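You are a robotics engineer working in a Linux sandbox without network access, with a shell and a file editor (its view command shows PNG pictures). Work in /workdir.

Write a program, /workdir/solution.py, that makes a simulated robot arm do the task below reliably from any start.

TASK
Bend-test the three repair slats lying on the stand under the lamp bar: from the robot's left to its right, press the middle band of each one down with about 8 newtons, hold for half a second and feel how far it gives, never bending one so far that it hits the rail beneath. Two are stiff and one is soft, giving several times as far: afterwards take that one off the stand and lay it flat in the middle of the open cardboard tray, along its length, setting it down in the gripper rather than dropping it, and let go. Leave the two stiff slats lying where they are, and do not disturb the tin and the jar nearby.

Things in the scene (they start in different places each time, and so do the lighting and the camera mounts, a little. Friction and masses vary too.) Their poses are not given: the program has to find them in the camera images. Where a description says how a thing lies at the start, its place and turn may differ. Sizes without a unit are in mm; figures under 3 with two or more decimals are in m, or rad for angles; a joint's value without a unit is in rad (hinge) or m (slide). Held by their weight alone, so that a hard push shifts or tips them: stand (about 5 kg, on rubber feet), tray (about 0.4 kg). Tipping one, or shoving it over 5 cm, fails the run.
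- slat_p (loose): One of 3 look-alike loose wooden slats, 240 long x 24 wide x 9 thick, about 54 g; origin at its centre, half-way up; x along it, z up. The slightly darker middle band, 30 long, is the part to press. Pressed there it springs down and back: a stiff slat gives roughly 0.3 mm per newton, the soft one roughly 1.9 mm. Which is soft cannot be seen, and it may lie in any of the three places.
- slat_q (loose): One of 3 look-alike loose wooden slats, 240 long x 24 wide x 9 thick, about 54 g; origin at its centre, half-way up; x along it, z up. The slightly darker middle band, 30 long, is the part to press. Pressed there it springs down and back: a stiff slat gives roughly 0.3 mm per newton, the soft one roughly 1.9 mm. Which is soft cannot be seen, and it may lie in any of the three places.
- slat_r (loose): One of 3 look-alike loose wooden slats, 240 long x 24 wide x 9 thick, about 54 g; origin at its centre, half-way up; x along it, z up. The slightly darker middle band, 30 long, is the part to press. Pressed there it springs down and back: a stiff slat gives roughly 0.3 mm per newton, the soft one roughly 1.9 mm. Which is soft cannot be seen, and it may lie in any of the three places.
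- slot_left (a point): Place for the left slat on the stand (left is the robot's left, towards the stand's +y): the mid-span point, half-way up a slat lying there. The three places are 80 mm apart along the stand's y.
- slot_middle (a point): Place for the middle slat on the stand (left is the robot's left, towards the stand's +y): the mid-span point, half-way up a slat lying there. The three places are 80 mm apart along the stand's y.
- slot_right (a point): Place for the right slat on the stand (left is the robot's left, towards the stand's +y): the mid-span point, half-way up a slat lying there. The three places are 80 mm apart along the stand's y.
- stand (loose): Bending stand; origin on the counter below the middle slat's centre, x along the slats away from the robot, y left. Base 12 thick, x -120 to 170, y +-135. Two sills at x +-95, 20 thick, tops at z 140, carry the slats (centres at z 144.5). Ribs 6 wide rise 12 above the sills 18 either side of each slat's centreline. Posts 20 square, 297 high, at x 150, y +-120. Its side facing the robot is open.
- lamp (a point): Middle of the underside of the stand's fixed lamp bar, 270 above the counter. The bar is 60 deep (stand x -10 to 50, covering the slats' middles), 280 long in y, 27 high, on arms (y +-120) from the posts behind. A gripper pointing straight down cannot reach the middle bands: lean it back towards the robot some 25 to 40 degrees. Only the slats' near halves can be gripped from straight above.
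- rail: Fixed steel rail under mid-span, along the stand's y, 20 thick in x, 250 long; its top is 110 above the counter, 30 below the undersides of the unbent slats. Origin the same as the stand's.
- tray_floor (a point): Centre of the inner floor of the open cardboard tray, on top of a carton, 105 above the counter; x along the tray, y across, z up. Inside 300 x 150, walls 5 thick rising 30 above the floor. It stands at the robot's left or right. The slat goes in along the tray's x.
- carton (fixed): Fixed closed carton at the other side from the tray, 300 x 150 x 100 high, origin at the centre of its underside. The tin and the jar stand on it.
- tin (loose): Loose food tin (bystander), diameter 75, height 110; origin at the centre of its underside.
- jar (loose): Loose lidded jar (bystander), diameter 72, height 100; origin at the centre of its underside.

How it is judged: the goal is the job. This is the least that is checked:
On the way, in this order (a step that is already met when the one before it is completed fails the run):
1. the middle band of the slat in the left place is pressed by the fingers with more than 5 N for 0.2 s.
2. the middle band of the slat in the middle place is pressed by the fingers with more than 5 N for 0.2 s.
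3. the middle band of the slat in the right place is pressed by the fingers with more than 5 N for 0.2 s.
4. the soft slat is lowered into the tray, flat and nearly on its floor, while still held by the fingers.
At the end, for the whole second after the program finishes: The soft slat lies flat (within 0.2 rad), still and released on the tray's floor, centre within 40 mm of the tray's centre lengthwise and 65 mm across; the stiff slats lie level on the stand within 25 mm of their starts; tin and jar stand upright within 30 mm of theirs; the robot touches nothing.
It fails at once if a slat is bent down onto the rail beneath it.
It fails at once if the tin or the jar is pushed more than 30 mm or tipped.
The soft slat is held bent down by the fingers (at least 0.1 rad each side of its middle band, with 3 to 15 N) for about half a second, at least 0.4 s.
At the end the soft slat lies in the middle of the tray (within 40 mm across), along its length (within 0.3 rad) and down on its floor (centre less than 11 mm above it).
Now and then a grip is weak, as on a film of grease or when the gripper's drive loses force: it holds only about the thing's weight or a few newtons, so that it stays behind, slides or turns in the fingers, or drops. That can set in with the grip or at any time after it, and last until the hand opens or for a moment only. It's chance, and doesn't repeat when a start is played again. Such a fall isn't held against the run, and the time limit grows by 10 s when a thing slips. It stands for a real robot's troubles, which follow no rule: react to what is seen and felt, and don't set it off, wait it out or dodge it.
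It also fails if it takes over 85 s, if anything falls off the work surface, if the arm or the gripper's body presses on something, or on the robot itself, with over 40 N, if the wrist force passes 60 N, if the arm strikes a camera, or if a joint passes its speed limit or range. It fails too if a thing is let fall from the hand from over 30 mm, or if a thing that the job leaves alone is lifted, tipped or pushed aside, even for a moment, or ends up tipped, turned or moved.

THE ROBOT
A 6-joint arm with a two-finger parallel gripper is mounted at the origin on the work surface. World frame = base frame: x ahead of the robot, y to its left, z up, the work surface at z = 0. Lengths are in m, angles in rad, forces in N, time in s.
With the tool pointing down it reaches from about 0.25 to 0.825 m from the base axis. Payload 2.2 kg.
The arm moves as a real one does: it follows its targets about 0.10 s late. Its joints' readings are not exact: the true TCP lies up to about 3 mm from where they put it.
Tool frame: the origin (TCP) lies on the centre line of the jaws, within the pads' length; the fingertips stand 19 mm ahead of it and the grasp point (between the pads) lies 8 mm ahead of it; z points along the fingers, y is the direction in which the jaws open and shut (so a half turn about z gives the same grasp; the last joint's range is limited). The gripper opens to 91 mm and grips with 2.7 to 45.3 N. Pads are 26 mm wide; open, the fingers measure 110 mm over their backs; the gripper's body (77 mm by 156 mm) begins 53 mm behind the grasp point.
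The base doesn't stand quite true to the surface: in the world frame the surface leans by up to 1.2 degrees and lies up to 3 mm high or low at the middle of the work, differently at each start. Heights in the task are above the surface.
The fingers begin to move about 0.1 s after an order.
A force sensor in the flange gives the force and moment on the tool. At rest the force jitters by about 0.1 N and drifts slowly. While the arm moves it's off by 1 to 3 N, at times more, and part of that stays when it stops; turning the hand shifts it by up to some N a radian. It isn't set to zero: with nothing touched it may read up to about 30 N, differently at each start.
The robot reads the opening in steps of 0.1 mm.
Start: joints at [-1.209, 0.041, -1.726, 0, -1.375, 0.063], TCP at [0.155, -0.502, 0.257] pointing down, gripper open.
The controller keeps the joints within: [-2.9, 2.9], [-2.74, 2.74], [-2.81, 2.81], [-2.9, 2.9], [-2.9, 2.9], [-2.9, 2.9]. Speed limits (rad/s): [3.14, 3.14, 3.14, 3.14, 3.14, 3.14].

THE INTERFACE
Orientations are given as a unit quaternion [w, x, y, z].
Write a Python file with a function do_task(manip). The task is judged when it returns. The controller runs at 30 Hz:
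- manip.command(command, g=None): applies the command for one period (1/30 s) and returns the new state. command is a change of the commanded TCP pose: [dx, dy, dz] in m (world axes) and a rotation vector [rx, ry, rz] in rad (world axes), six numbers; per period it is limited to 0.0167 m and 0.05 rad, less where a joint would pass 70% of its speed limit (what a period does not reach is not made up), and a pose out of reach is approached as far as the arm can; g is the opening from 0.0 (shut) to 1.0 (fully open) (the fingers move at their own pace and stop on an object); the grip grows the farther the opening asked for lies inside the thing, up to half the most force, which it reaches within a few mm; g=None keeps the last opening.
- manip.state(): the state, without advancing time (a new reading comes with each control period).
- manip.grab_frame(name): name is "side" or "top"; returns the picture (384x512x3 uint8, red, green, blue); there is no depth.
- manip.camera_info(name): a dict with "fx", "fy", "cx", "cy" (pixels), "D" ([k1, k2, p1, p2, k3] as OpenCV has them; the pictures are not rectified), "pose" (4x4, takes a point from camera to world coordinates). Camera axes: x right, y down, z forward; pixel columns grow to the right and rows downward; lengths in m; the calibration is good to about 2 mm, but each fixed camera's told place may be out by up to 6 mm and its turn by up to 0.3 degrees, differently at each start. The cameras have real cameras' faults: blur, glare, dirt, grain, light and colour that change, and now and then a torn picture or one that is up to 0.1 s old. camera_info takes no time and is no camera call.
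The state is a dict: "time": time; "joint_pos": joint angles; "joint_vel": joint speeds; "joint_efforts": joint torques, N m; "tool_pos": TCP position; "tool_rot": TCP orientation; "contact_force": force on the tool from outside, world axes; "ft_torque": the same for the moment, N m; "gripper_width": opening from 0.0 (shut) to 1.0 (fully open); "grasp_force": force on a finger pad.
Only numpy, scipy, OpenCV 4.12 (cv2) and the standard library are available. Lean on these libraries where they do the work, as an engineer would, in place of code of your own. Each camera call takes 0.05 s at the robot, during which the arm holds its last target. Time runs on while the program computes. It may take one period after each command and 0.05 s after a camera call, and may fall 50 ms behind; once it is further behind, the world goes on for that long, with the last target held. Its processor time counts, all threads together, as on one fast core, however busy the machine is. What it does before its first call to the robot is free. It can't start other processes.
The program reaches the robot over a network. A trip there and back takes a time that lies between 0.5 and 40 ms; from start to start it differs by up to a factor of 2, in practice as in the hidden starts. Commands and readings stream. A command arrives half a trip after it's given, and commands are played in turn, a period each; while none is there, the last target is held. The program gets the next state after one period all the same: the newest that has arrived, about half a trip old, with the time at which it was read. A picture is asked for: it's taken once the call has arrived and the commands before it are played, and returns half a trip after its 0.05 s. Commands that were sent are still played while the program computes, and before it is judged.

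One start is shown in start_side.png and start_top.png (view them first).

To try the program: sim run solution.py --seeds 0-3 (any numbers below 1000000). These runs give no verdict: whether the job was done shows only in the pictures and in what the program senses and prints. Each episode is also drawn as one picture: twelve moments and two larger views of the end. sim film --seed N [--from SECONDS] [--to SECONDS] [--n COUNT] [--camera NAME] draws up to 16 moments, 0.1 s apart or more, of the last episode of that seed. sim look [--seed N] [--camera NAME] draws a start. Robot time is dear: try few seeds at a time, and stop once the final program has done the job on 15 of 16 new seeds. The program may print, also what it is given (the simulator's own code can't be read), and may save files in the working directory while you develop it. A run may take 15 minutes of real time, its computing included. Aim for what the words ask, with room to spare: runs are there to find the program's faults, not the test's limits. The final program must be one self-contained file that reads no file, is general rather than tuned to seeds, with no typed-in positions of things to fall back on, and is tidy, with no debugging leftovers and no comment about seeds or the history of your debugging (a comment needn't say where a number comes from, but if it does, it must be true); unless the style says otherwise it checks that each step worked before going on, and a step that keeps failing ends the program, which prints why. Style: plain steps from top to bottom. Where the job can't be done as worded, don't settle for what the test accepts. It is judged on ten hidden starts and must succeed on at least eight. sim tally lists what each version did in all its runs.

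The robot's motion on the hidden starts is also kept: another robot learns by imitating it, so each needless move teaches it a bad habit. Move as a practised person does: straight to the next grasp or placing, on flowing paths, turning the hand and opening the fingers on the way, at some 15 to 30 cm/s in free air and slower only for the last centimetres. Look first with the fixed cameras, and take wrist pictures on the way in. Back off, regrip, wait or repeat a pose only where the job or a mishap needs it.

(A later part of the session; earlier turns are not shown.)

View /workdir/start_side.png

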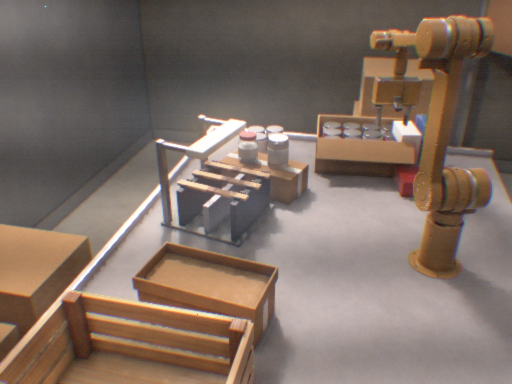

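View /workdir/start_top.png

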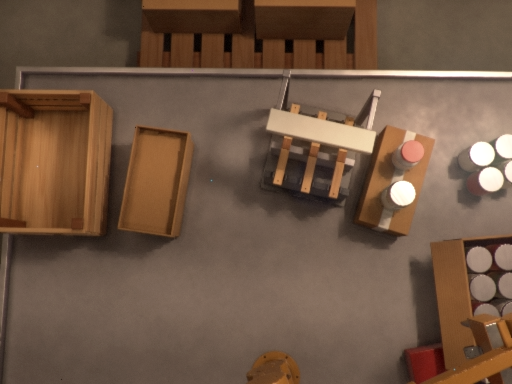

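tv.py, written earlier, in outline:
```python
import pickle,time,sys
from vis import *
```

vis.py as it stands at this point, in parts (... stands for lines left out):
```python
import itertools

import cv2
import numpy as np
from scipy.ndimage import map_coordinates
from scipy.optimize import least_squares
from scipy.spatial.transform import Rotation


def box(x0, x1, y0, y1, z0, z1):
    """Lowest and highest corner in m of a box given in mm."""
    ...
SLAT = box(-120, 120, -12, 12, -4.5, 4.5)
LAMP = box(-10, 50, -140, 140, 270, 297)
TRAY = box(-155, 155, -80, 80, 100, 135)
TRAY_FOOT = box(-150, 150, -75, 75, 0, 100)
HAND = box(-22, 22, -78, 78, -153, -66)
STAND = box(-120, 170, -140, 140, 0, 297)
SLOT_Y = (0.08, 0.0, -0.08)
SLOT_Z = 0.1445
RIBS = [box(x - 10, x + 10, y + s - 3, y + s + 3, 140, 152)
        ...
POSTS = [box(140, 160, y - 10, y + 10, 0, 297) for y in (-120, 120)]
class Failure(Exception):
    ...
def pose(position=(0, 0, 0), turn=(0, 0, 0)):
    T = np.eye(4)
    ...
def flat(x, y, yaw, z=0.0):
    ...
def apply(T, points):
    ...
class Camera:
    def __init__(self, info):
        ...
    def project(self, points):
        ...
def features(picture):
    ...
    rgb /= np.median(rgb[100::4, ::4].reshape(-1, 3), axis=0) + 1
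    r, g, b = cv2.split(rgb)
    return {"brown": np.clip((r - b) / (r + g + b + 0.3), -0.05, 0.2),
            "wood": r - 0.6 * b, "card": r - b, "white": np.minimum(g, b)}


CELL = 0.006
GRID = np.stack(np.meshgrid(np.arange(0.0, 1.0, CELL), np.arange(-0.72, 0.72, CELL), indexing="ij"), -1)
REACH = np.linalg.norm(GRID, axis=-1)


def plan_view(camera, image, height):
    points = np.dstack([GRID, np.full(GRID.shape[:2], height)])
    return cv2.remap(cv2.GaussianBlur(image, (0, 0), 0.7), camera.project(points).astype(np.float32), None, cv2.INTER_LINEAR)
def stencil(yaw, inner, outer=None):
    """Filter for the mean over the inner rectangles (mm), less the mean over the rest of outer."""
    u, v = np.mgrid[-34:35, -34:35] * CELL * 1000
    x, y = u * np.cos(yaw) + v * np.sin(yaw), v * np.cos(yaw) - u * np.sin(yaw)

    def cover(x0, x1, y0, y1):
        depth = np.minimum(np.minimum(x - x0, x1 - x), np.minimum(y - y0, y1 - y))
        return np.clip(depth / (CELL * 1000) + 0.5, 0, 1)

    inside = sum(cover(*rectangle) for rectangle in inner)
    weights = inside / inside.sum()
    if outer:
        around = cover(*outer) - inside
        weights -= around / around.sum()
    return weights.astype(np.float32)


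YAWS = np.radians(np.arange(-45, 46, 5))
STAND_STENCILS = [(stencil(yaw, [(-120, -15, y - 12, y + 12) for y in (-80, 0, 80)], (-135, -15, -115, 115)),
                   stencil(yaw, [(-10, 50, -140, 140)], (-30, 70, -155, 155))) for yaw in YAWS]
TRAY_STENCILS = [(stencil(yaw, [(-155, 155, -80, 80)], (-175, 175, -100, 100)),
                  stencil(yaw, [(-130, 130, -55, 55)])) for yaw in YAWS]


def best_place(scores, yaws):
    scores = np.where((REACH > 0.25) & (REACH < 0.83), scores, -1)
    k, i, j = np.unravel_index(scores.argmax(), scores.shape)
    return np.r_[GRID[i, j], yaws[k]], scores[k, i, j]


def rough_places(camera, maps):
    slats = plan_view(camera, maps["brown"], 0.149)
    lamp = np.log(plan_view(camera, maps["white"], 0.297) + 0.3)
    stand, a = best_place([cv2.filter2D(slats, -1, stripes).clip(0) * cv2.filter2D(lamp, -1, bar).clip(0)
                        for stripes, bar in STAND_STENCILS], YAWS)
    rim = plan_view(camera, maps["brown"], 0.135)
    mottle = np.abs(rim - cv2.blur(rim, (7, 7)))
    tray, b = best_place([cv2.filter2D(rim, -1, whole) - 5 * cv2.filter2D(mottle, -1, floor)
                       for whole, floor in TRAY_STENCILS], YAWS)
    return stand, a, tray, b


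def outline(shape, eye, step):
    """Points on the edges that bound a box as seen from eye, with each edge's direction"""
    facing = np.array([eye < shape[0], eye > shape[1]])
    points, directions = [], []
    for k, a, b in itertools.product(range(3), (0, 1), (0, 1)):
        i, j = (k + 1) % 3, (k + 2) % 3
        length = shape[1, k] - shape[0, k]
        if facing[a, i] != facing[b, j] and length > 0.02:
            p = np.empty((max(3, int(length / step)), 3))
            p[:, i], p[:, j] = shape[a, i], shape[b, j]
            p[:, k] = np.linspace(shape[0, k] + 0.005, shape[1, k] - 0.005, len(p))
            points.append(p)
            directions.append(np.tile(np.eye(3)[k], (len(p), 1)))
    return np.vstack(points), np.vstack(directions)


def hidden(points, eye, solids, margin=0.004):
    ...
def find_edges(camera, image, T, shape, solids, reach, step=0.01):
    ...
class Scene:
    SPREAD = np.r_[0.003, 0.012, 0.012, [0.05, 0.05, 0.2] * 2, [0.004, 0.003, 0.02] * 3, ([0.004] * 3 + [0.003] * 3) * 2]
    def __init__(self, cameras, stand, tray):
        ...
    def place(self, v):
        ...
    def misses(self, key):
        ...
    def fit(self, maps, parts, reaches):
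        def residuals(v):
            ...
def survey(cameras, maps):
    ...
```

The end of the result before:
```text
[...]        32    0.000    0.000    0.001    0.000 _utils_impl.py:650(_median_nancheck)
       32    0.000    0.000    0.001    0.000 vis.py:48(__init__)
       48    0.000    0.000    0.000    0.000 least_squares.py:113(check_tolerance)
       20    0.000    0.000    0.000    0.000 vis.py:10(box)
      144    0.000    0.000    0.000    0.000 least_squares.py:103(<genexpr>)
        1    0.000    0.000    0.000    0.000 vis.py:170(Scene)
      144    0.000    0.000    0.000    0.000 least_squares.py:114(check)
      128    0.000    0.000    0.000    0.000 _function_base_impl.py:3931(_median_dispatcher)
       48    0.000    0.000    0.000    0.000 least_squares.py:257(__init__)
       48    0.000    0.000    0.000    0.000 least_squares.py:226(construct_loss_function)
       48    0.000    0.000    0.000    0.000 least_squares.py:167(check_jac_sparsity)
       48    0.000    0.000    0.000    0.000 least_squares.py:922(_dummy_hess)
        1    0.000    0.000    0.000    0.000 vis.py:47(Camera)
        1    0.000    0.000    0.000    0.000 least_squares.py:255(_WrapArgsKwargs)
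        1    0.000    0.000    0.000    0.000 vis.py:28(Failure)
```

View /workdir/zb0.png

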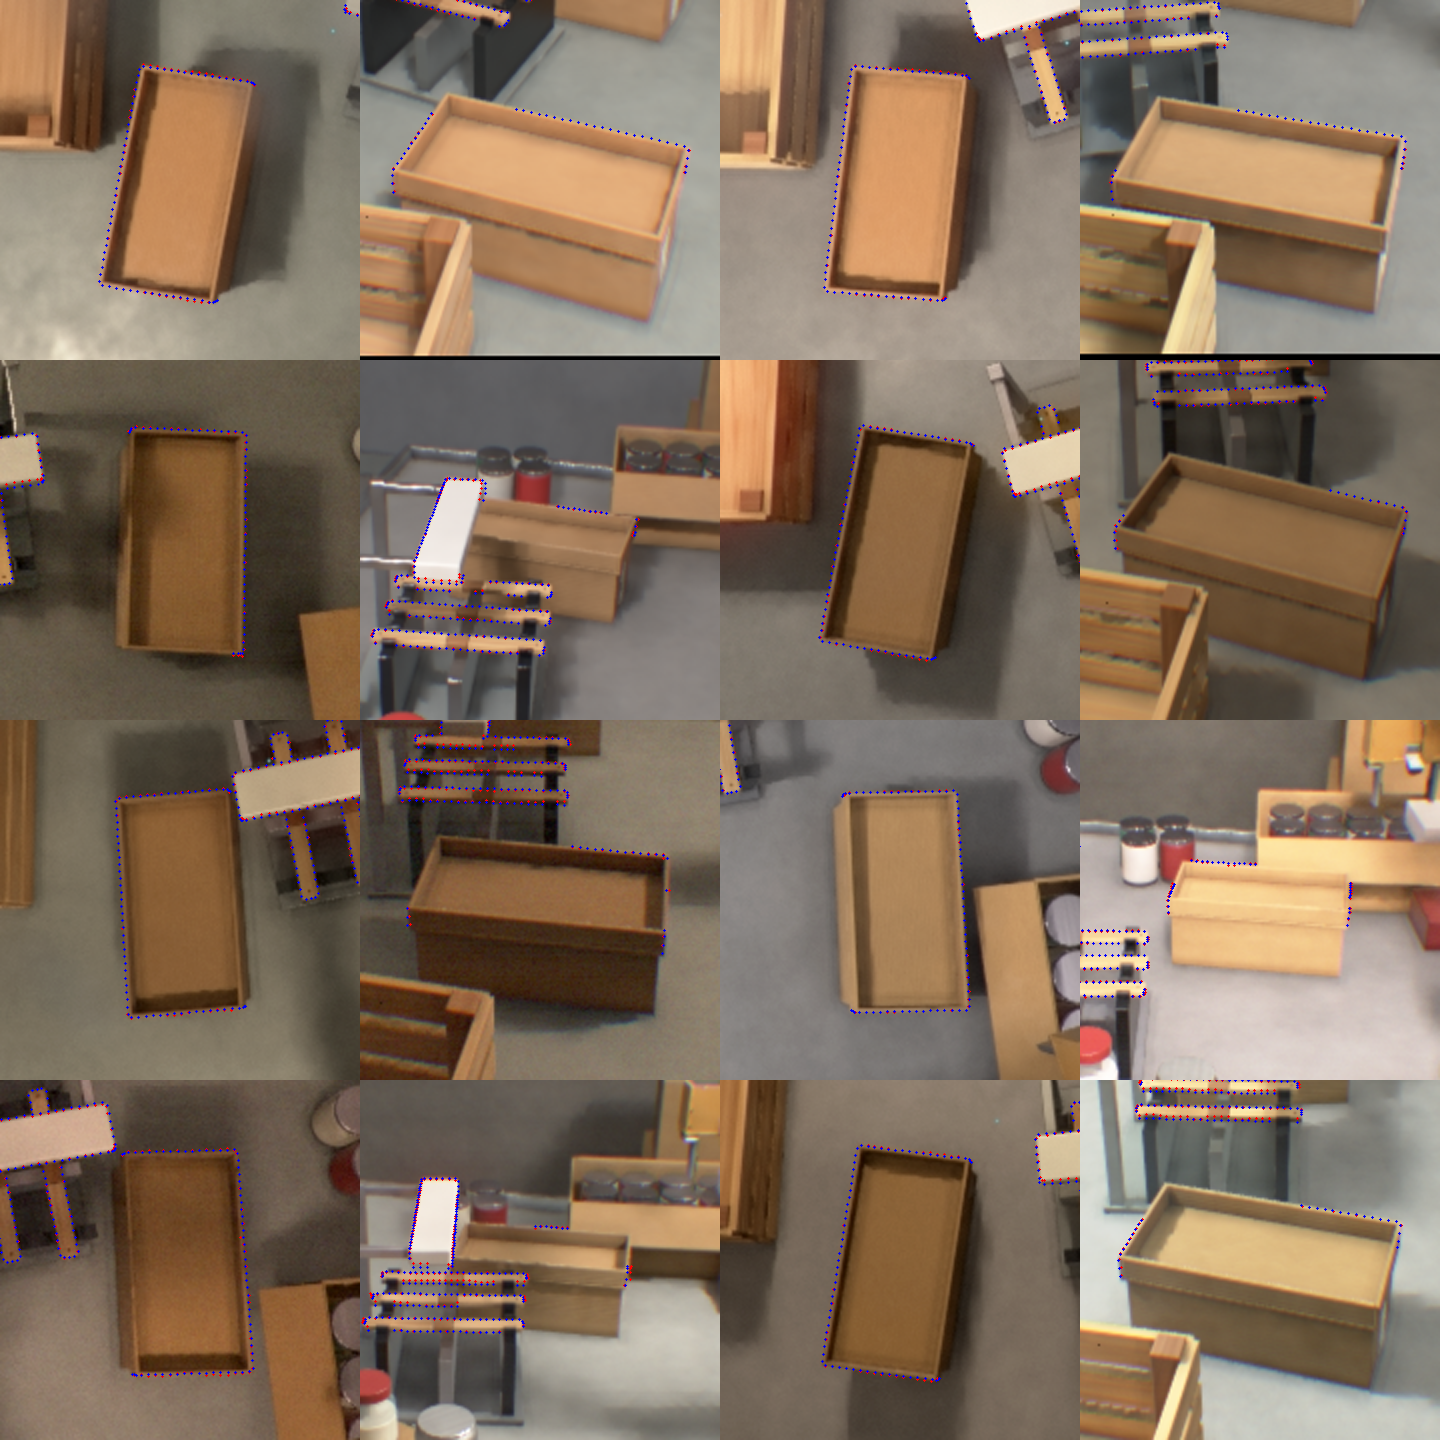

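```bash
cd /workdir; python3 - <<'E'
t=open('vis.py').read()
t=t.replace('np.arange(0.0, 1.0, CELL), np.arange(-0.72, 0.72, CELL)','np.arange(180) * CELL, np.arange(-128, 128) * CELL')
t=t.replace('u, v = np.mgrid[-34:35, -34:35] * CELL * 1000','u, v = np.meshgrid(*(fft.fftfreq(n) * n * CELL * 1000 for n in REACH.shape), indexing="ij")')
t=t.replace('return weights.astype(np.float32)','return fft.rfft2(weights.astype(np.float32)).conj()')
t=t.replace('from scipy.ndimage','from scipy import fft\nfrom scipy.ndimage')
a=t.index('YAWS =');b=t.index('def outline')
t=t[:a]+'''YAWS = np.radians(np.arange(-45, 46, 5))
STRIPES = np.array([stencil(yaw, [(-120, -15, y - 12, y + 12) for y in (-80, 0, 80)], (-135, -15, -115, 115)) for yaw in YAWS])
LAMP_BAR = np.array([stencil(yaw, [(-10, 50, -140, 140)], (-30, 70, -155, 155)) for yaw in YAWS])
TRAY_RIM = np.array([stencil(yaw, [(-155, 155, -80, 80)], (-175, 175, -100, 100)) for yaw in YAWS])
TRAY_FLOOR = np.array([stencil(yaw, [(-130, 130, -55, 55)]) for yaw in YAWS])


def match(view, stencils):
    return fft.irfft2(fft.rfft2(view) * stencils)


def best_place(scores, yaws):
    scores = np.where((REACH > 0.25) & (REACH < 0.83), scores, -1)
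    k, i, j = np.unravel_index(scores.argmax(), scores.shape)
    return np.r_[GRID[i, j], yaws[k]], scores[k, i, j]


def rough_places(camera, maps):
    slats = plan_view(camera, maps["brown"], 0.149)
    lamp = np.log(plan_view(camera, maps["white"], 0.297) + 0.3)
    stand, a = best_place(match(slats, STRIPES).clip(0) * match(lamp, LAMP_BAR).clip(0), YAWS)
    rim = plan_view(camera, maps["brown"], 0.135)
    mottle = np.abs(rim - cv2.blur(rim, (7, 7)))
    tray, b = best_place(match(rim, TRAY_RIM) - 5 * match(mottle, TRAY_FLOOR), YAWS)
    return stand, a, tray, b


'''+t[b:]
open('vis.py','w').write(t)
E
cat > mot.py <<'E'

import pickle
DT=1/30
LEAN=np.radians(33)
CORNER=np.array([-0.013,0,0.019])
LOG=[];SHOTS=[]
def hand_turn(a):
    return Rotation.from_euler("ZYX",[a[0],-a[1],np.pi+a[2]])
class Arm:
    def __init__(self,manip):
        self.manip=manip;self.state=manip.state();self.tag=''
        yaw,pitch,roll=self.turn().as_euler("ZYX")
        self.target=np.r_[self.tip(),yaw,-pitch,roll%(2*np.pi)-np.pi]
    def turn(self): return Rotation.from_quat(np.roll(self.state["tool_rot"],-1))
    def tip(self): return self.state["tool_pos"]+self.turn().apply(CORNER)
    def step(self,target=None,g=None):
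        target=self.target if target is None else np.array(target)
        old,new=hand_turn(self.target[3:]),hand_turn(target[3:])
        shift=target[:3]-self.target[:3]-new.apply(CORNER)+old.apply(CORNER)
        self.state=self.manip.command(np.r_[shift,(new*old.inv()).as_rotvec()],g)
        self.target=target
        LOG.append((self.tag,target.copy(),self.tip(),self.state))
    def move(self,*goals,g=None,overlap=0.45):
        legs=np.diff([self.target,*goals],axis=0);origin=self.target
        d=np.linalg.norm(legs[:,:3],axis=1);a=np.linalg.norm(legs[:,3:],axis=1)
        T=np.maximum.reduce([d/0.22,2.6*np.sqrt(d),a/0.6,np.full(len(d),.2)])
        t0=np.r_[0,np.cumsum(T[:-1]-overlap*np.minimum(T[:-1],T[1:]))]
        for t in np.arange(DT,t0[-1]+T[-1]+DT,DT):
            u=np.clip((t-t0)/T,0,1)
            self.step(origin+(u*u*(3-2*u))@legs,g)
    def wait(self,s,g=None):
        f=[]
        for _ in range(round(s/DT)): self.step(g=g);f.append(self.state["contact_force"][2])
        return np.mean(f[-3:])
def goal(T,p,lean=LEAN):
    x=T[:3,0]
    return np.r_[apply(T,p),np.arctan2(x[1],x[0]),lean+np.arcsin(x[2]),np.arcsin(T[2,1])]
def look(manip,n=3):
    pics={c:[manip.grab_frame(c) for _ in range(n)] for c in("top","side")}
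    SHOTS.append((manip.state(),pics))
    return {c:features(np.mean(p,0)) for c,p in pics.items()}
def press(arm):
    zero=arm.wait(0.2);top=None;held=0;give=0.0003
    for _ in range(200):
        f=arm.state["contact_force"][2]-zero;z=arm.tip()[2]
        if top is None and f>1.5: top=z;f0=f
        if top is not None and f>f0+0.8: give=np.clip((top-z)/(f-f0),0.0003,0.002)
        v=np.clip((8-f)*give*3.0,-0.03,0.03) if top is not None else 0.012
        arm.step(arm.target-[0,0,v*DT,0,0,0])
        held=held+DT if f>7.3 else 0
        if held>0.55 or (top is not None and top-z>0.02): break
    give=(top-z)/(f-f0)
    return give,top+f0*give
def do_task(manip):
    cams={n:Camera(manip.camera_info(n)) for n in("top","side")}
    sc,a,b=survey(cams,look(manip));arm=Arm(manip);P=sc.poses
    print(arm.state['time'],sc.values[:9].round(3))
    try:
        arm.move(goal(P[0],[-0.11,0,0.14]),goal(P[0],[-0.02,0,0.03]),g=0.0)
        arm.wait(.2);look(manip,2)
        res=[];dz=0.004
        for i in range(3):
            arm.tag='to%d'%i
            g=goal(P[i],[0,0,0.0045+dz+0.004])
            if i: arm.move(goal(P[i-1],[-0.003,0,0.0045+dz+0.012]),goal(P[i],[-0.003,0,0.0045+dz+0.012]),g)
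            else: arm.move(g)
            arm.tag='press%d'%i
            give,top=press(arm);dz=top-apply(P[i],[0,0,0.0045])[2];res.append((give,dz));print(i,give*1e3,dz*1e3,arm.state['time'])
        k=int(np.argmax([r[0] for r in res]));dz=res[k][1];arm.tag='open'
        arm.move(goal(P[2],[-0.003,0,0.0045+dz+0.012]));arm.move(goal(P[k],[0,0,0.0045+dz+0.012]),g=0.52);arm.wait(.2)
        arm.move(goal(P[k],[0,0,0.0045+dz-0.0075]));arm.tag='close';arm.wait(.9,g=0);arm.tag='lift'
        look(manip,2)
        arm.move(goal(P[k],[-0.02,0,0.045]),goal(P['tray'],[0,0,0.19]),goal(P['tray'],[0,0,0.105+0.0015+dz+0.008]))
        arm.tag='down';zero=arm.wait(.2)
        for _ in range(60):
            arm.step(arm.target-[0,0,0.012*DT,0,0,0])
            if arm.state["contact_force"][2]-zero>2:break
        print('floor',(arm.tip()[2]-apply(P['tray'],[0,0,0.1065+dz])[2])*1e3)
        arm.tag='rel';arm.wait(.5,g=.5);arm.move(goal(P['tray'],[-0.06,0,0.22]));look(manip,2)
    finally:
        pickle.dump((LOG,SHOTS,{n:manip.camera_info(n) for n in cams}),open('/workdir/run_%d.pkl'%int(manip.camera_info('top')['pose'][0][3]*1e6),'wb'))
E
cat vis.py mot.py > t1.py; sim run t1.py --seeds 0-1; ls
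```

```text
seed 0: ran (25.11 s, 0.47 s of it while the program computed)
  peaks (forces smoothed over 0.04 s; joint_speed as a share of its limit): {'wrist_N': 8.21, 'joint_speed': 0.34}
  printed:
    0.8417 [-0.001  0.012  0.004  0.559 -0.003 -0.251  0.367  0.38  -0.135]
    0 2.615005647737252 4.7645753374277735 8.3833
    1 0.507151798532549 4.958945870702891 12.0833
    2 0.5006364851127639 5.085580101088061 15.5833
    floor -0.0018100069068965885
seed 1: ran (24.92 s, 0.58 s of it while the program computed)
  peaks (forces smoothed over 0.04 s; joint_speed as a share of its limit): {'wrist_N': 12.26, 'joint_speed': 0.55}
  printed:
    0.875 [-0.001  0.003  0.016  0.618  0.125  0.326  0.391  0.385 -0.066]
    0 0.4336762866455485 1.5572304758801336 8.125
    1 0.4640007601633998 1.9087466372141315 11.3583
    2 2.886895276165026 0.4092060460348934 15.8583
    floor 0.3014770662362748
seed 0 drawn, picture: /workdir/pics/film_21_0.png
seed 1 drawn, picture: /workdir/pics/film_21_1.png
2 run
data
grab.py
kin.py
kin2.py
log0.txt
m_side0.png
m_side1.png
m_top0.png
m_top1.png
mot.py
pics
probe.pkl
probe.py
run_341021.pkl
run_364691.pkl
start_side.png
start_top.png
t1.py
t2.py
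tv.py
vis.py
z.png
z2.png
za0.png
za1.png
zb0.png
zb1.png
```

View /workdir/pics/film_21_0.png

```bash
cd /workdir; cat > pl.py <<'E'
import pickle,sys,numpy as np,cv2
def plot(f):
    L=pickle.load(open(f,'rb'))[0]
    L=[l for l in L if l[0]];t=np.array([l[3]['time'] for l in L]);W=1900
    im=np.full((700,W,3),255,np.uint8);X=((t-t[0])/(t[-1]-t[0])*(W-1))
    def ln(y,c): cv2.polylines(im,[np.c_[X,y].astype(np.int32)],False,c,1,cv2.LINE_AA)
    F=np.array([l[3]['contact_force'] for l in L]);F-=F[0]
    for k in range(-4,14,2): cv2.line(im,(0,280-k*20),(W,280-k*20),(220,)*3);cv2.putText(im,str(k),(0,280-k*20),0,.4,0)
    for s in range(int(t[0])+1,int(t[-1])+1):x=int(np.interp(s,t,X));cv2.line(im,(x,0),(x,700),(230,)*3);cv2.putText(im,str(s),(x,695),0,.4,0)
    for i,c in enumerate([(0,0,255),(0,160,0),(255,0,0)]): ln(280-F[:,i]*20,c)
    for k in range(100,190,10): cv2.line(im,(0,1100-k*4),(W,1100-k*4),(220,)*3);cv2.putText(im,str(k),(0,1100-k*4),0,.4,0)
    ln([1100-l[1][2]*4000 for l in L],(0,0,255));ln([1100-l[2][2]*4000 for l in L],(0,0,0))
    ln([690-l[3]['gripper_width']*91*3 for l in L],(200,0,200));ln([690-l[3]['grasp_force']*3 for l in L],(0,150,200))
    return im
cv2.imwrite('z.png',np.vstack([plot(f) for f in sys.argv[1:]]))
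E
python3 pl.py run_341021.pkl run_364691.pkl
```

View /workdir/z.png

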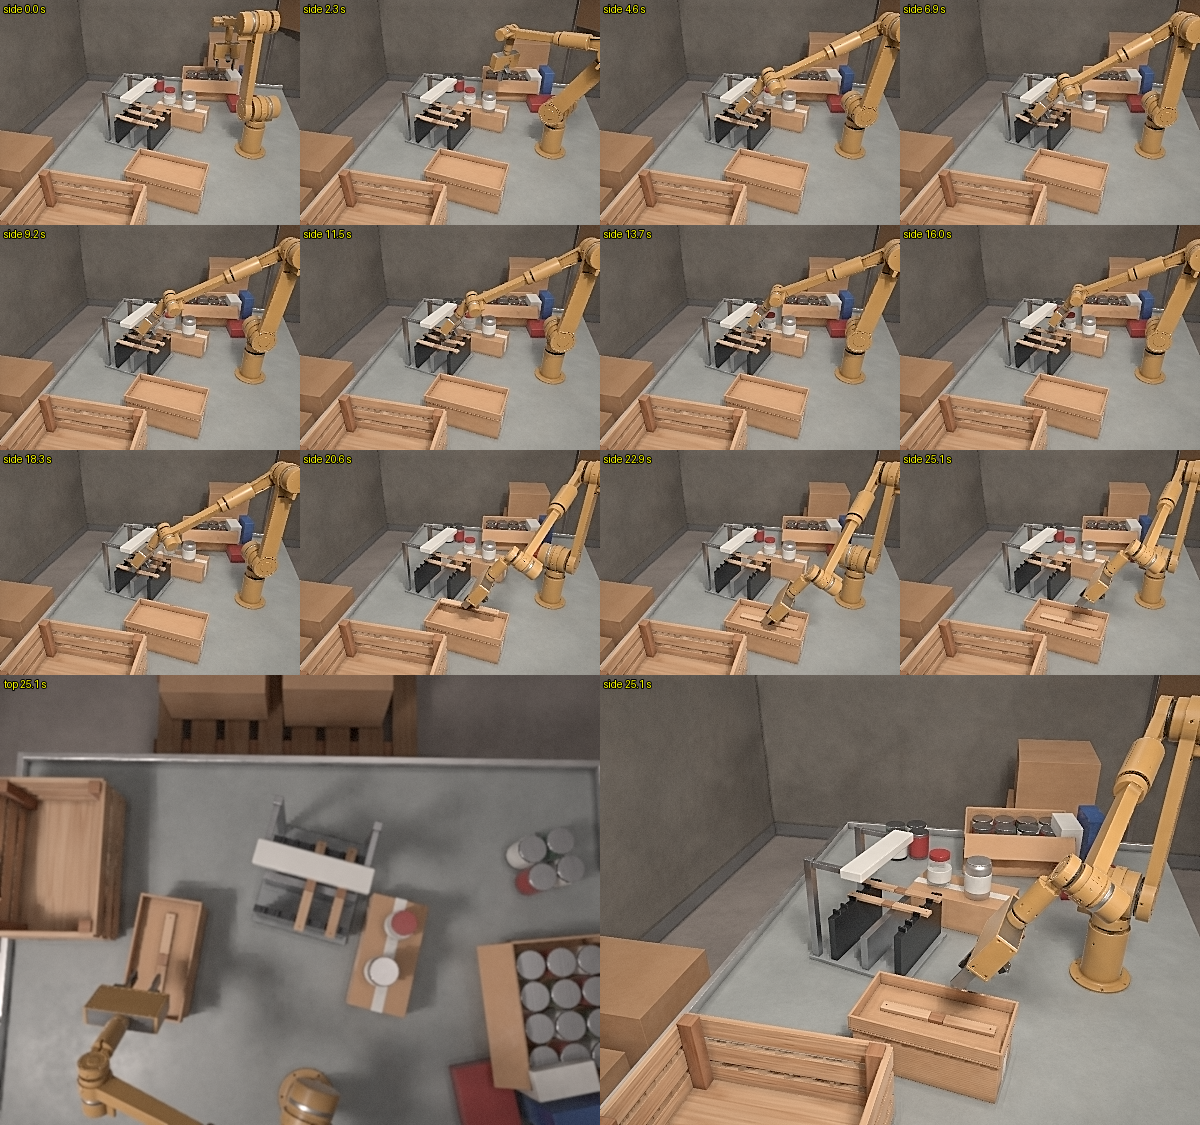

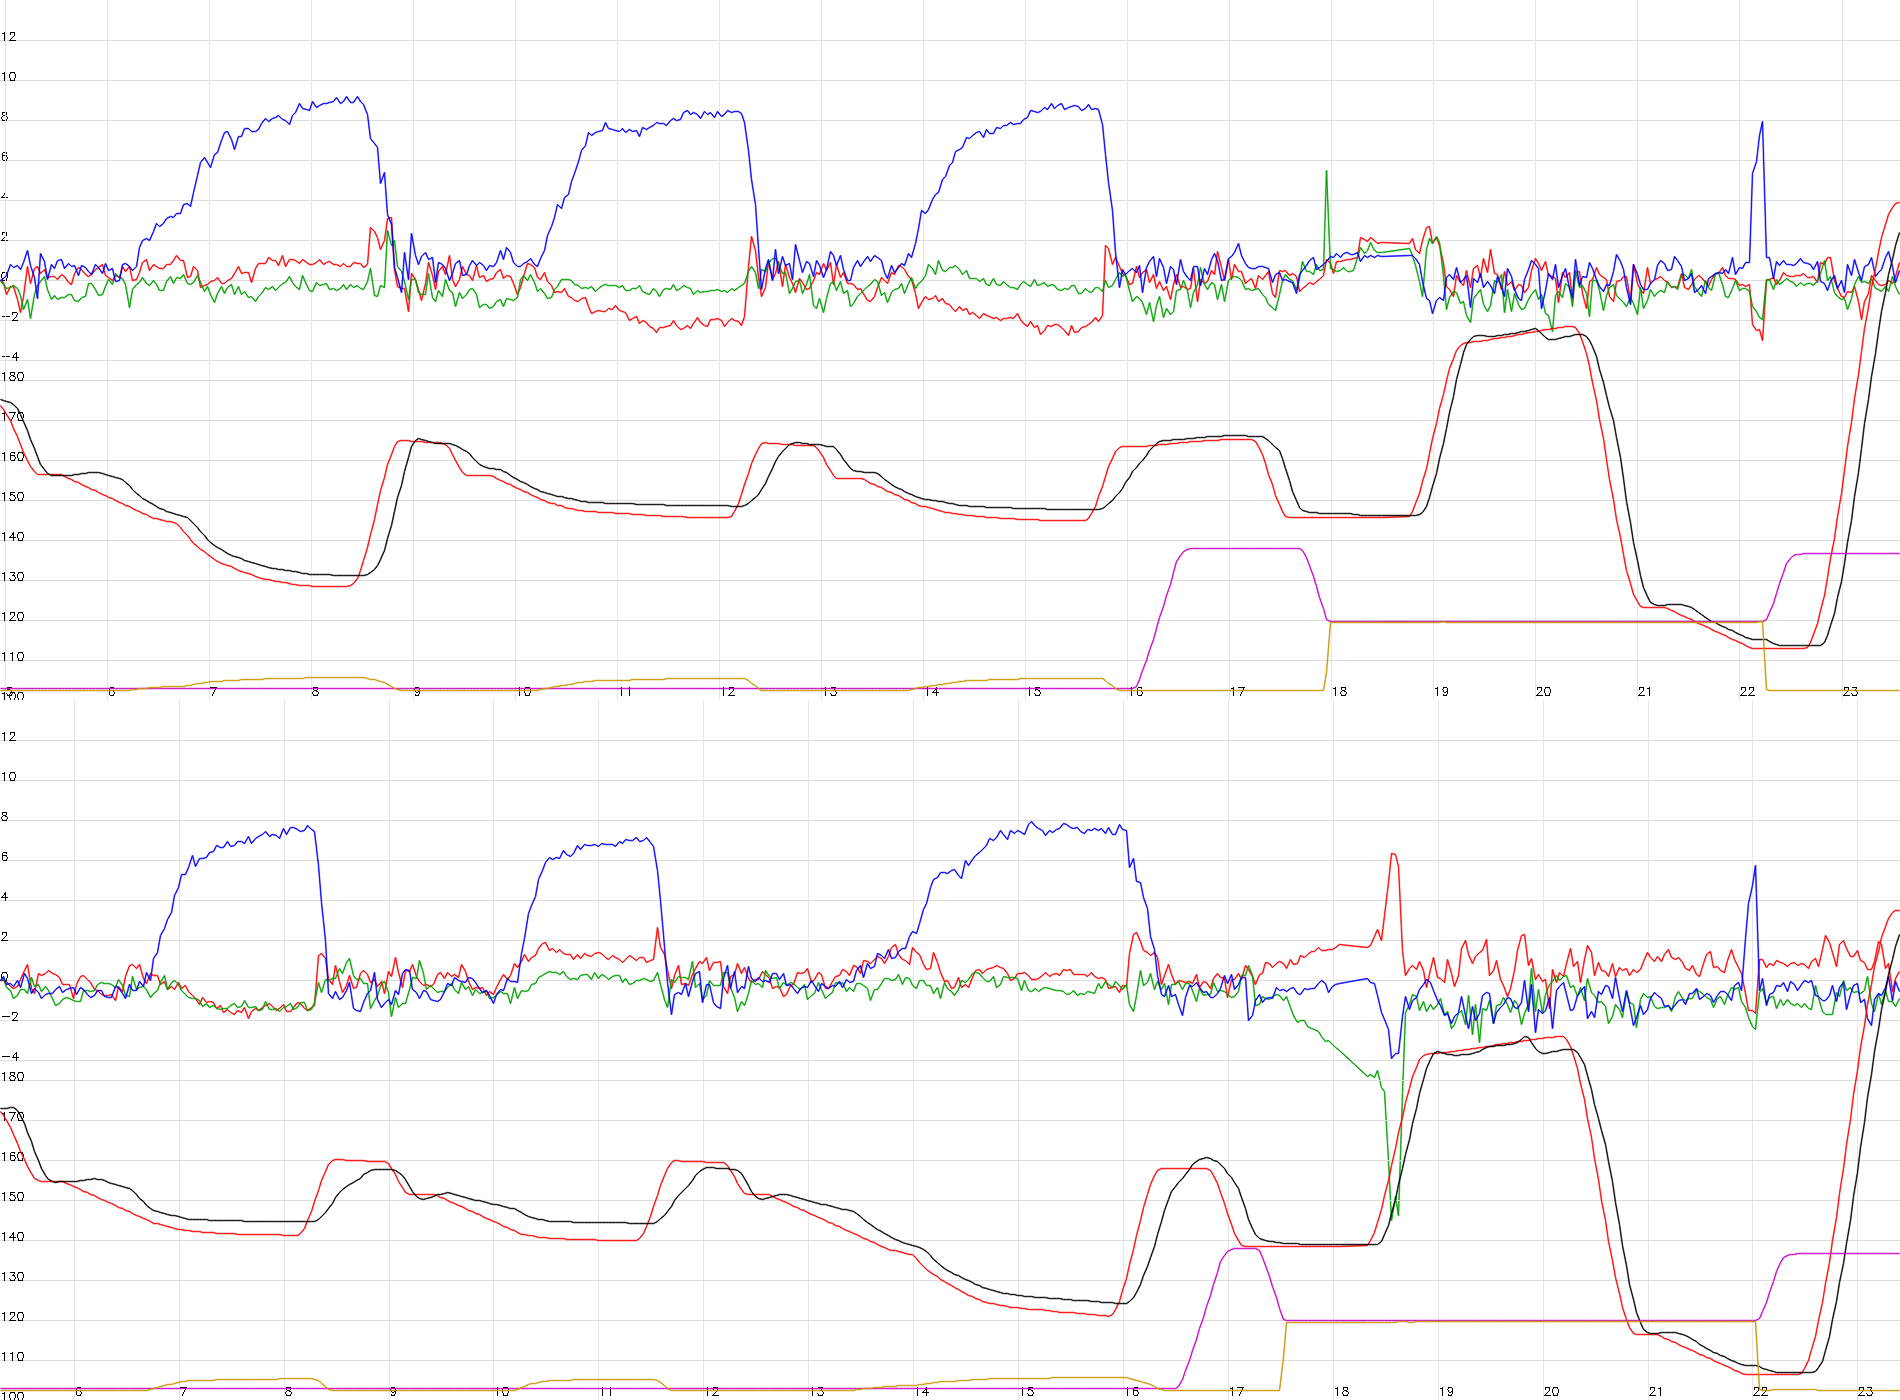

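```bash
cd /workdir; cat > th.py <<'E'
import sys
from tv import *
def hp(s): return pose(s['tool_pos'],Rotation.from_quat(np.roll(s['tool_rot'],-1)).as_rotvec())
o=[]
for f in sys.argv[1:]:
    L,S,info=pickle.load(open(f,'rb'))
    for j in (1,2):
        cams={n:Camera(info[n]) for n in('top','side')}
        sc,a,b=survey(cams,{n:features(np.mean(S[0][1][n],0)) for n in cams})
        sc.poses['hand']=hp(S[j][0]);b=[sc.poses[i][:3,3].copy() for i in range(3)]
        sc.fit({n:features(np.mean(S[j][1][n],0)) for n in cams},[('hand',HAND,'card',[])],(4,2))
        print(f,j,((sc.poses[1][:3,3]-b[1])*1e3).round(1),[(len(sc.misses(k)),round(float(np.mean(abs(sc.misses(k))<.7)),1)) for k in sc.edges if k[1]=='hand'])
        o.append(draw(sc,S[j][1],None,apply(sc.poses['hand'],[0,0,-.07]),4,48))
    print([(round(l[3]['grasp_force'],2),round(l[3]['contact_force'][2],1)) for l in L if l[0]=='press0'][::3])
cv2.imwrite('z.png',np.vstack([np.hstack(o[i:i+2]) for i in range(0,len(o),2)]))
E
python3 th.py run_341021.pkl run_364691.pkl | sed 's/np.float64//g'
```

View /workdir/z.png

```text
run_341021.pkl 1 [ 2.9  2.5 -0.2] [(24, 0.9), (43, 0.7)]
run_341021.pkl 2 [1.7 2.5 1. ] [(14, 0.7), (41, 0.7)]
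[(0.0, (-12.8)), (0.0, (-13.2)), (0.0, (-13.2)), (0.0, (-13.0)), (0.0, (-13.1)), (0.0, (-13.0)), (0.0, (-12.9)), (0.0, (-13.8)), (0.0, (-12.9)), (0.27, (-13.0)), (0.58, (-11.6)), (0.86, (-10.9)), (1.08, (-10.7)), (1.21, (-10.4)), (1.42, (-9.9)), (2.01, (-8.5)), (2.56, (-7.8)), (2.89, (-7.3)), (3.14, (-6.3)), (3.3, (-6.6)), (3.46, (-6.2)), (3.6, (-6.2)), (3.72, (-5.8)), (3.82, (-5.5)), (3.88, (-6.0)), (3.95, (-4.9)), (4.02, (-5.3)), (4.04, (-5.0)), (4.05, (-4.9)), (4.04, (-4.9)), (4.04, (-4.8))]
run_364691.pkl 1 [ 2.7 -1.8  2.8] [(28, 0.7), (45, 1.0)]
run_364691.pkl 2 [ 3.6 -2.2  1.9] [(27, 1.0), (37, 0.8)]
[(0.0, (-1.6)), (0.0, (-1.4)), (0.0, (-1.4)), (0.0, (-1.6)), (0.0, (-1.7)), (0.0, (-1.5)), (0.0, (-1.8)), (0.0, (-1.3)), (0.0, (-1.1)), (0.0, (-1.0)), (0.17, (-0.9)), (1.27, (1.3)), (1.95, (2.5)), (2.67, (4.3)), (3.11, (5.3)), (3.21, (5.2)), (3.33, (5.5)), (3.43, (5.7)), (3.5, (5.8)), (3.55, (5.9)), (3.62, (6.2)), (3.63, (6.5)), (3.66, (6.3)), (3.68, (6.4)), (3.68, (6.6))]
```

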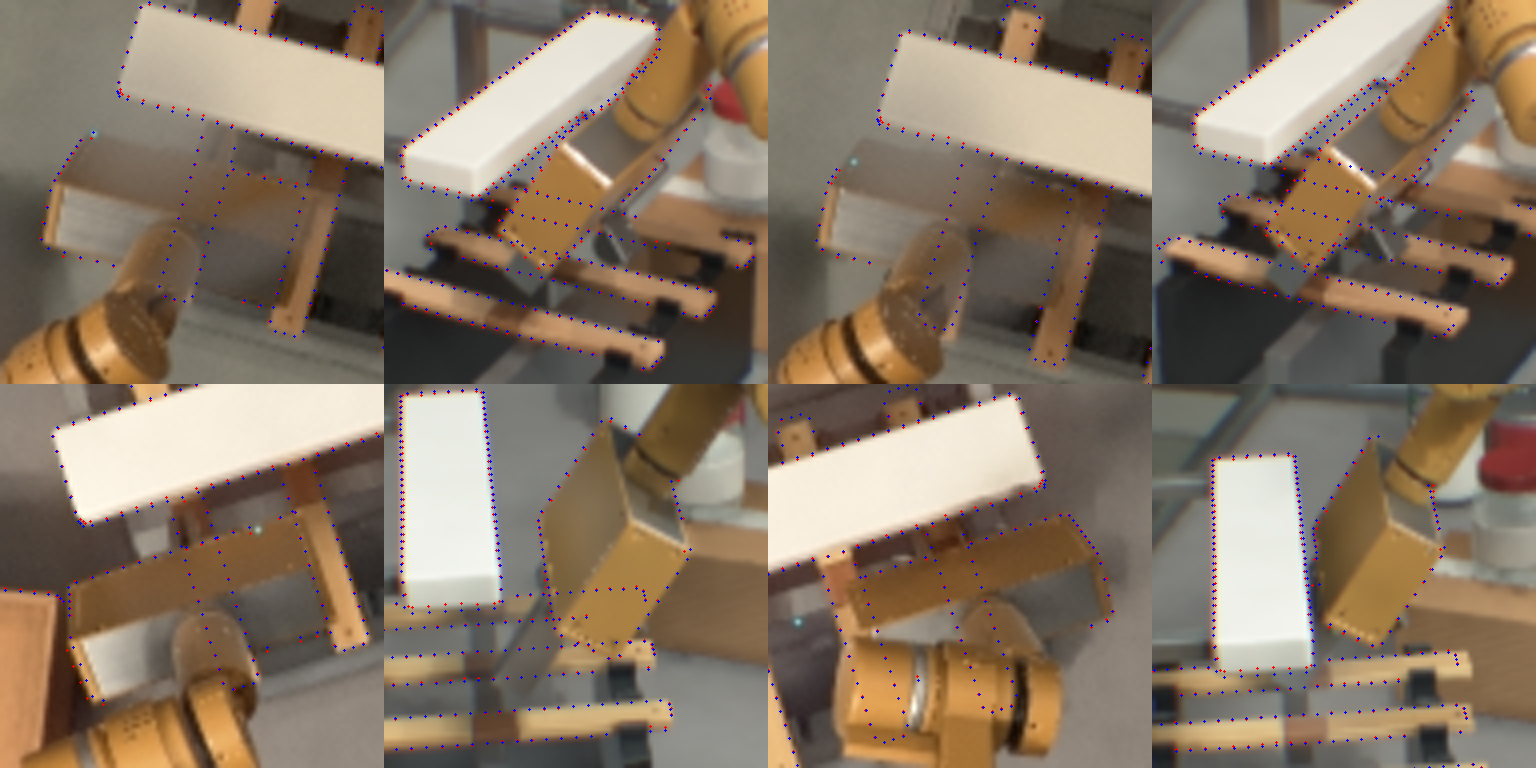

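```bash
cd /workdir; cat > t3.py <<'E'
import sys
from tv import *
o=[]
for f in sys.argv[1:]:
    L,S,info=pickle.load(open(f,'rb'))
    for n in('top','side'):
        a,b=[np.mean(S[j][1][n],0).astype(np.float32) for j in(0,-1)]
        fa,fb=features(a),features(b)
        d=np.log(b+10)-np.log(a+10);d-=np.median(d.reshape(-1,3),0)
        g=lambda x:np.dstack([np.clip(128+x,0,255)]*3)
        o.append(np.hstack([b[:,:,::-1],g(d.mean(2)*300),g((fb['wood']-fa['wood'])*300)]))
    l=[l for l in L if l[0]=='close'][-1];print((l[2]-l[1][:3])*1e3)
cv2.imwrite('z.png',np.vstack(o).astype(np.uint8))
E
python3 t3.py run_341021.pkl run_364691.pkl
```

View /workdir/z.png

```text
[0.37620983 0.38230275 0.59650808]
[ 0.50457088 -1.01700852  0.56391303]
```

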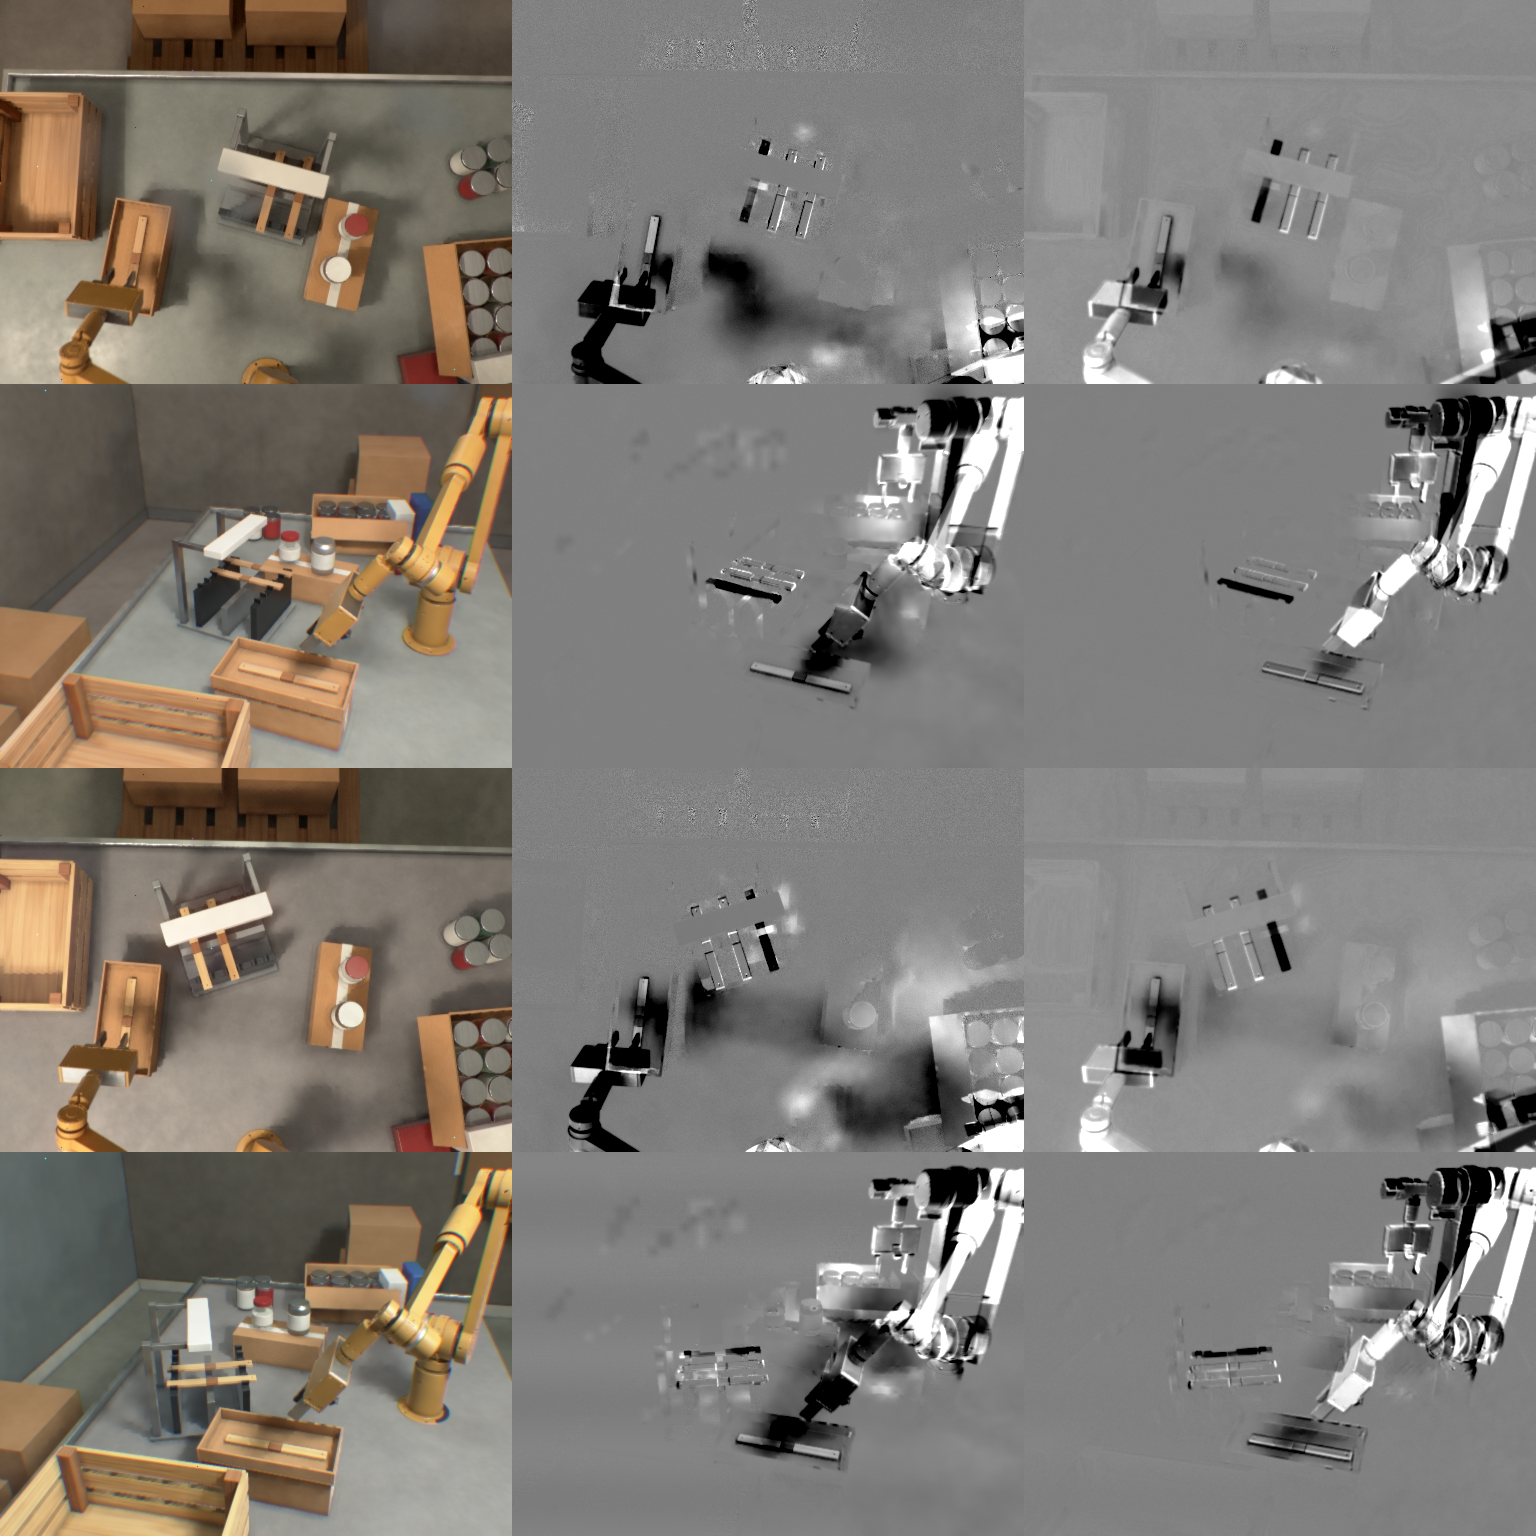

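```bash
cd /workdir; sim tally; cat > t4.py <<'E'
import sys
from tv import *
for f in sys.argv[1:]:
    L,S,info=pickle.load(open(f,'rb'))
    on=False
    for l in L:
        c=l[3]['grasp_force']>.05 and l[3]['gripper_width']<.05
        if c and not on: p0=l[2];print('\ncontact',end=' ');k=0
        if c:
            k+=1
            if k%8==0 or l[0][0]!='p':print(((l[2]-p0)*1e3).round(1),round(l[3]['grasp_force'],1),end=' ')
        on=c
E
python3 t4.py run_341021.pkl run_364691.pkl
```

```text
version 1, grab.py: 2 runs, on seeds 0-1; peak wrist force 0 N, highest fall 0 mm, largest shift of a thing to be left alone 0 mm
version 2, grab.py: 16 runs, on seeds 0-15; peak wrist force 0 N, highest fall 0 mm, largest shift of a thing to be left alone 0 mm
version 3, probe.py: 1 runs, on seeds 5; peak wrist force 1 N, highest fall 0 mm, largest shift of a thing to be left alone 0 mm
version 4, t1.py: 2 runs, on seeds 0-1; peak wrist force 12 N, highest fall 0 mm, largest shift of a thing to be left alone 5 mm
The program as it stands hasn't run.

contact [-0.8 -0.1 -3.8] 0.9 [-1.1 -0.1 -6.2] 1.4 [ -1.2   0.1 -13.1] 2.8 [ -0.8   0.2 -16.4] 3.3 [ -0.5   0.2 -18.5] 3.7 [ -0.3   0.2 -19.7] 3.9 [ -0.2   0.2 -20.4] 4.0 [ -0.2   0.2 -20.5] 4.0 [ -0.2   0.2 -20.5] 4.0 [ -0.2   0.2 -20.5] 4.0 [ -0.2   0.2 -20.5] 4.0 [ -0.2   0.2 -20.5] 4.0 [ -0.2   0.2 -20.5] 4.0 [ -0.4   0.  -19.9] 3.6 [ -1.3  -0.4 -19.2] 3.5 [ -2.7  -1.  -18.1] 3.2 [ -4.2  -1.7 -16.6] 2.9 [ -5.3  -2.3 -14.3] 2.4 [ -6.   -2.5 -11.4] 1.8 [-6.6 -2.7 -8. ] 1.1 [-7.5 -3.2 -4.5] 0.5 
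contact [ 0.6 -0.  -1.6] 1.6 [ 0.9  0.  -2.8] 3.0 [ 1.1  0.  -3. ] 3.2 [ 1.2  0.1 -3.3] 3.5 [ 1.3  0.1 -3.5] 3.7 [ 1.4  0.1 -3.6] 3.9 [ 1.5  0.1 -3.7] 3.9 [ 1.5  0.1 -3.7] 3.9 [ 1.5  0.1 -3.7] 3.9 [ 1.5  0.1 -3.7] 3.9 [ 1.5  0.1 -3.7] 3.9 [ 1.5  0.1 -3.7] 3.9 [ 1.3 -0.  -3.2] 3.2 [ 0.7 -0.4 -2.3] 2.3 [-0.7 -0.8 -1.5] 1.5 [-2.5 -1.1 -0.7] 0.6 
contact [ 0.7 -0.1 -1.4] 1.6 [ 0.9 -0.3 -2.7] 2.9 [ 1.2 -0.4 -3.1] 3.3 [ 1.3 -0.4 -3.3] 3.6 [ 1.4 -0.4 -3.5] 3.9 [ 1.4 -0.4 -3.6] 3.9 [ 1.5 -0.4 -3.6] 3.9 [ 1.5 -0.4 -3.6] 3.9 [ 1.5 -0.4 -3.6] 3.9 [ 1.5 -0.4 -3.6] 3.9 [ 1.5 -0.4 -3.5] 3.8 [ 1.3 -0.4 -3. ] 3.1 [ 0.5 -0.6 -2.2] 2.3 [-0.9 -0.9 -1.4] 1.4 [-2.6 -1.  -0.5] 0.5 
contact [ 0.1  0.  -1.9] 2.2 [ 0.3  0.1 -2.9] 3.2 [ 0.5  0.1 -3.2] 3.5 [ 0.6  0.2 -3.3] 3.6 [ 0.7  0.2 -3.3] 3.7 [ 0.7  0.2 -3.3] 3.7 [ 0.7  0.2 -3.3] 3.7 [ 0.7  0.2 -3.3] 3.7 [ 0.7  0.2 -3.3] 3.7 [ 0.7  0.2 -3.3] 3.7 [ 0.6  0.1 -2.9] 3.1 [ 0.  -0.1 -2.1] 2.2 [-1.1 -0.7 -1.2] 1.3 [-2.6 -1.4 -0.2] 0.3 
contact [-0.2 -0.1 -2.3] 2.7 [-0.2 -0.1 -2.8] 3.3 [-0.2 -0.1 -3. ] 3.5 [-0.2 -0.1 -3.1] 3.6 [-0.2 -0.1 -3.1] 3.7 [-0.2 -0.1 -3.1] 3.7 [-0.2 -0.1 -3.1] 3.7 [-0.2 -0.1 -3.1] 3.7 [-0.2 -0.1 -3.1] 3.6 [-0.3 -0.1 -2.7] 3.1 [-1.1 -0.2 -2.1] 2.4 [-2.4 -0.3 -1.2] 1.4 [-4.  -0.4 -0.1] 0.4 
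contact [-1.3 -0.3 -4.4] 1.0 [-1.9 -0.3 -7.7] 1.6 [ -2.1  -0.2 -12.2] 2.5 [ -1.8  -0.1 -16.3] 3.2 [ -1.3  -0.1 -19.2] 3.7 [ -1.2  -0.1 -20.5] 3.9 [ -1.1  -0.  -21.1] 4.0 [ -1.   -0.  -21.6] 4.1 [ -0.9  -0.  -22.1] 4.2 [ -0.9  -0.  -22.3] 4.2 [ -0.9  -0.  -22.4] 4.2 [ -0.9  -0.  -22.4] 4.2 [ -0.9  -0.  -22.4] 4.2 [ -0.9  -0.  -22.4] 4.2 [ -1.   0. -22.] 3.7 [ -1.6   0.2 -21. ] 3.6 [ -2.6   0.3 -19.6] 3.3 [ -3.9   0.2 -17.7] 3.0 [ -5.1   0.1 -15.5] 2.6 [ -6.4  -0.1 -13.3] 2.2 [ -7.8  -0.2 -11. ] 1.8 [-8.8 -0.3 -8.2] 1.2 [-9.3 -0.5 -5.2] 0.6
```

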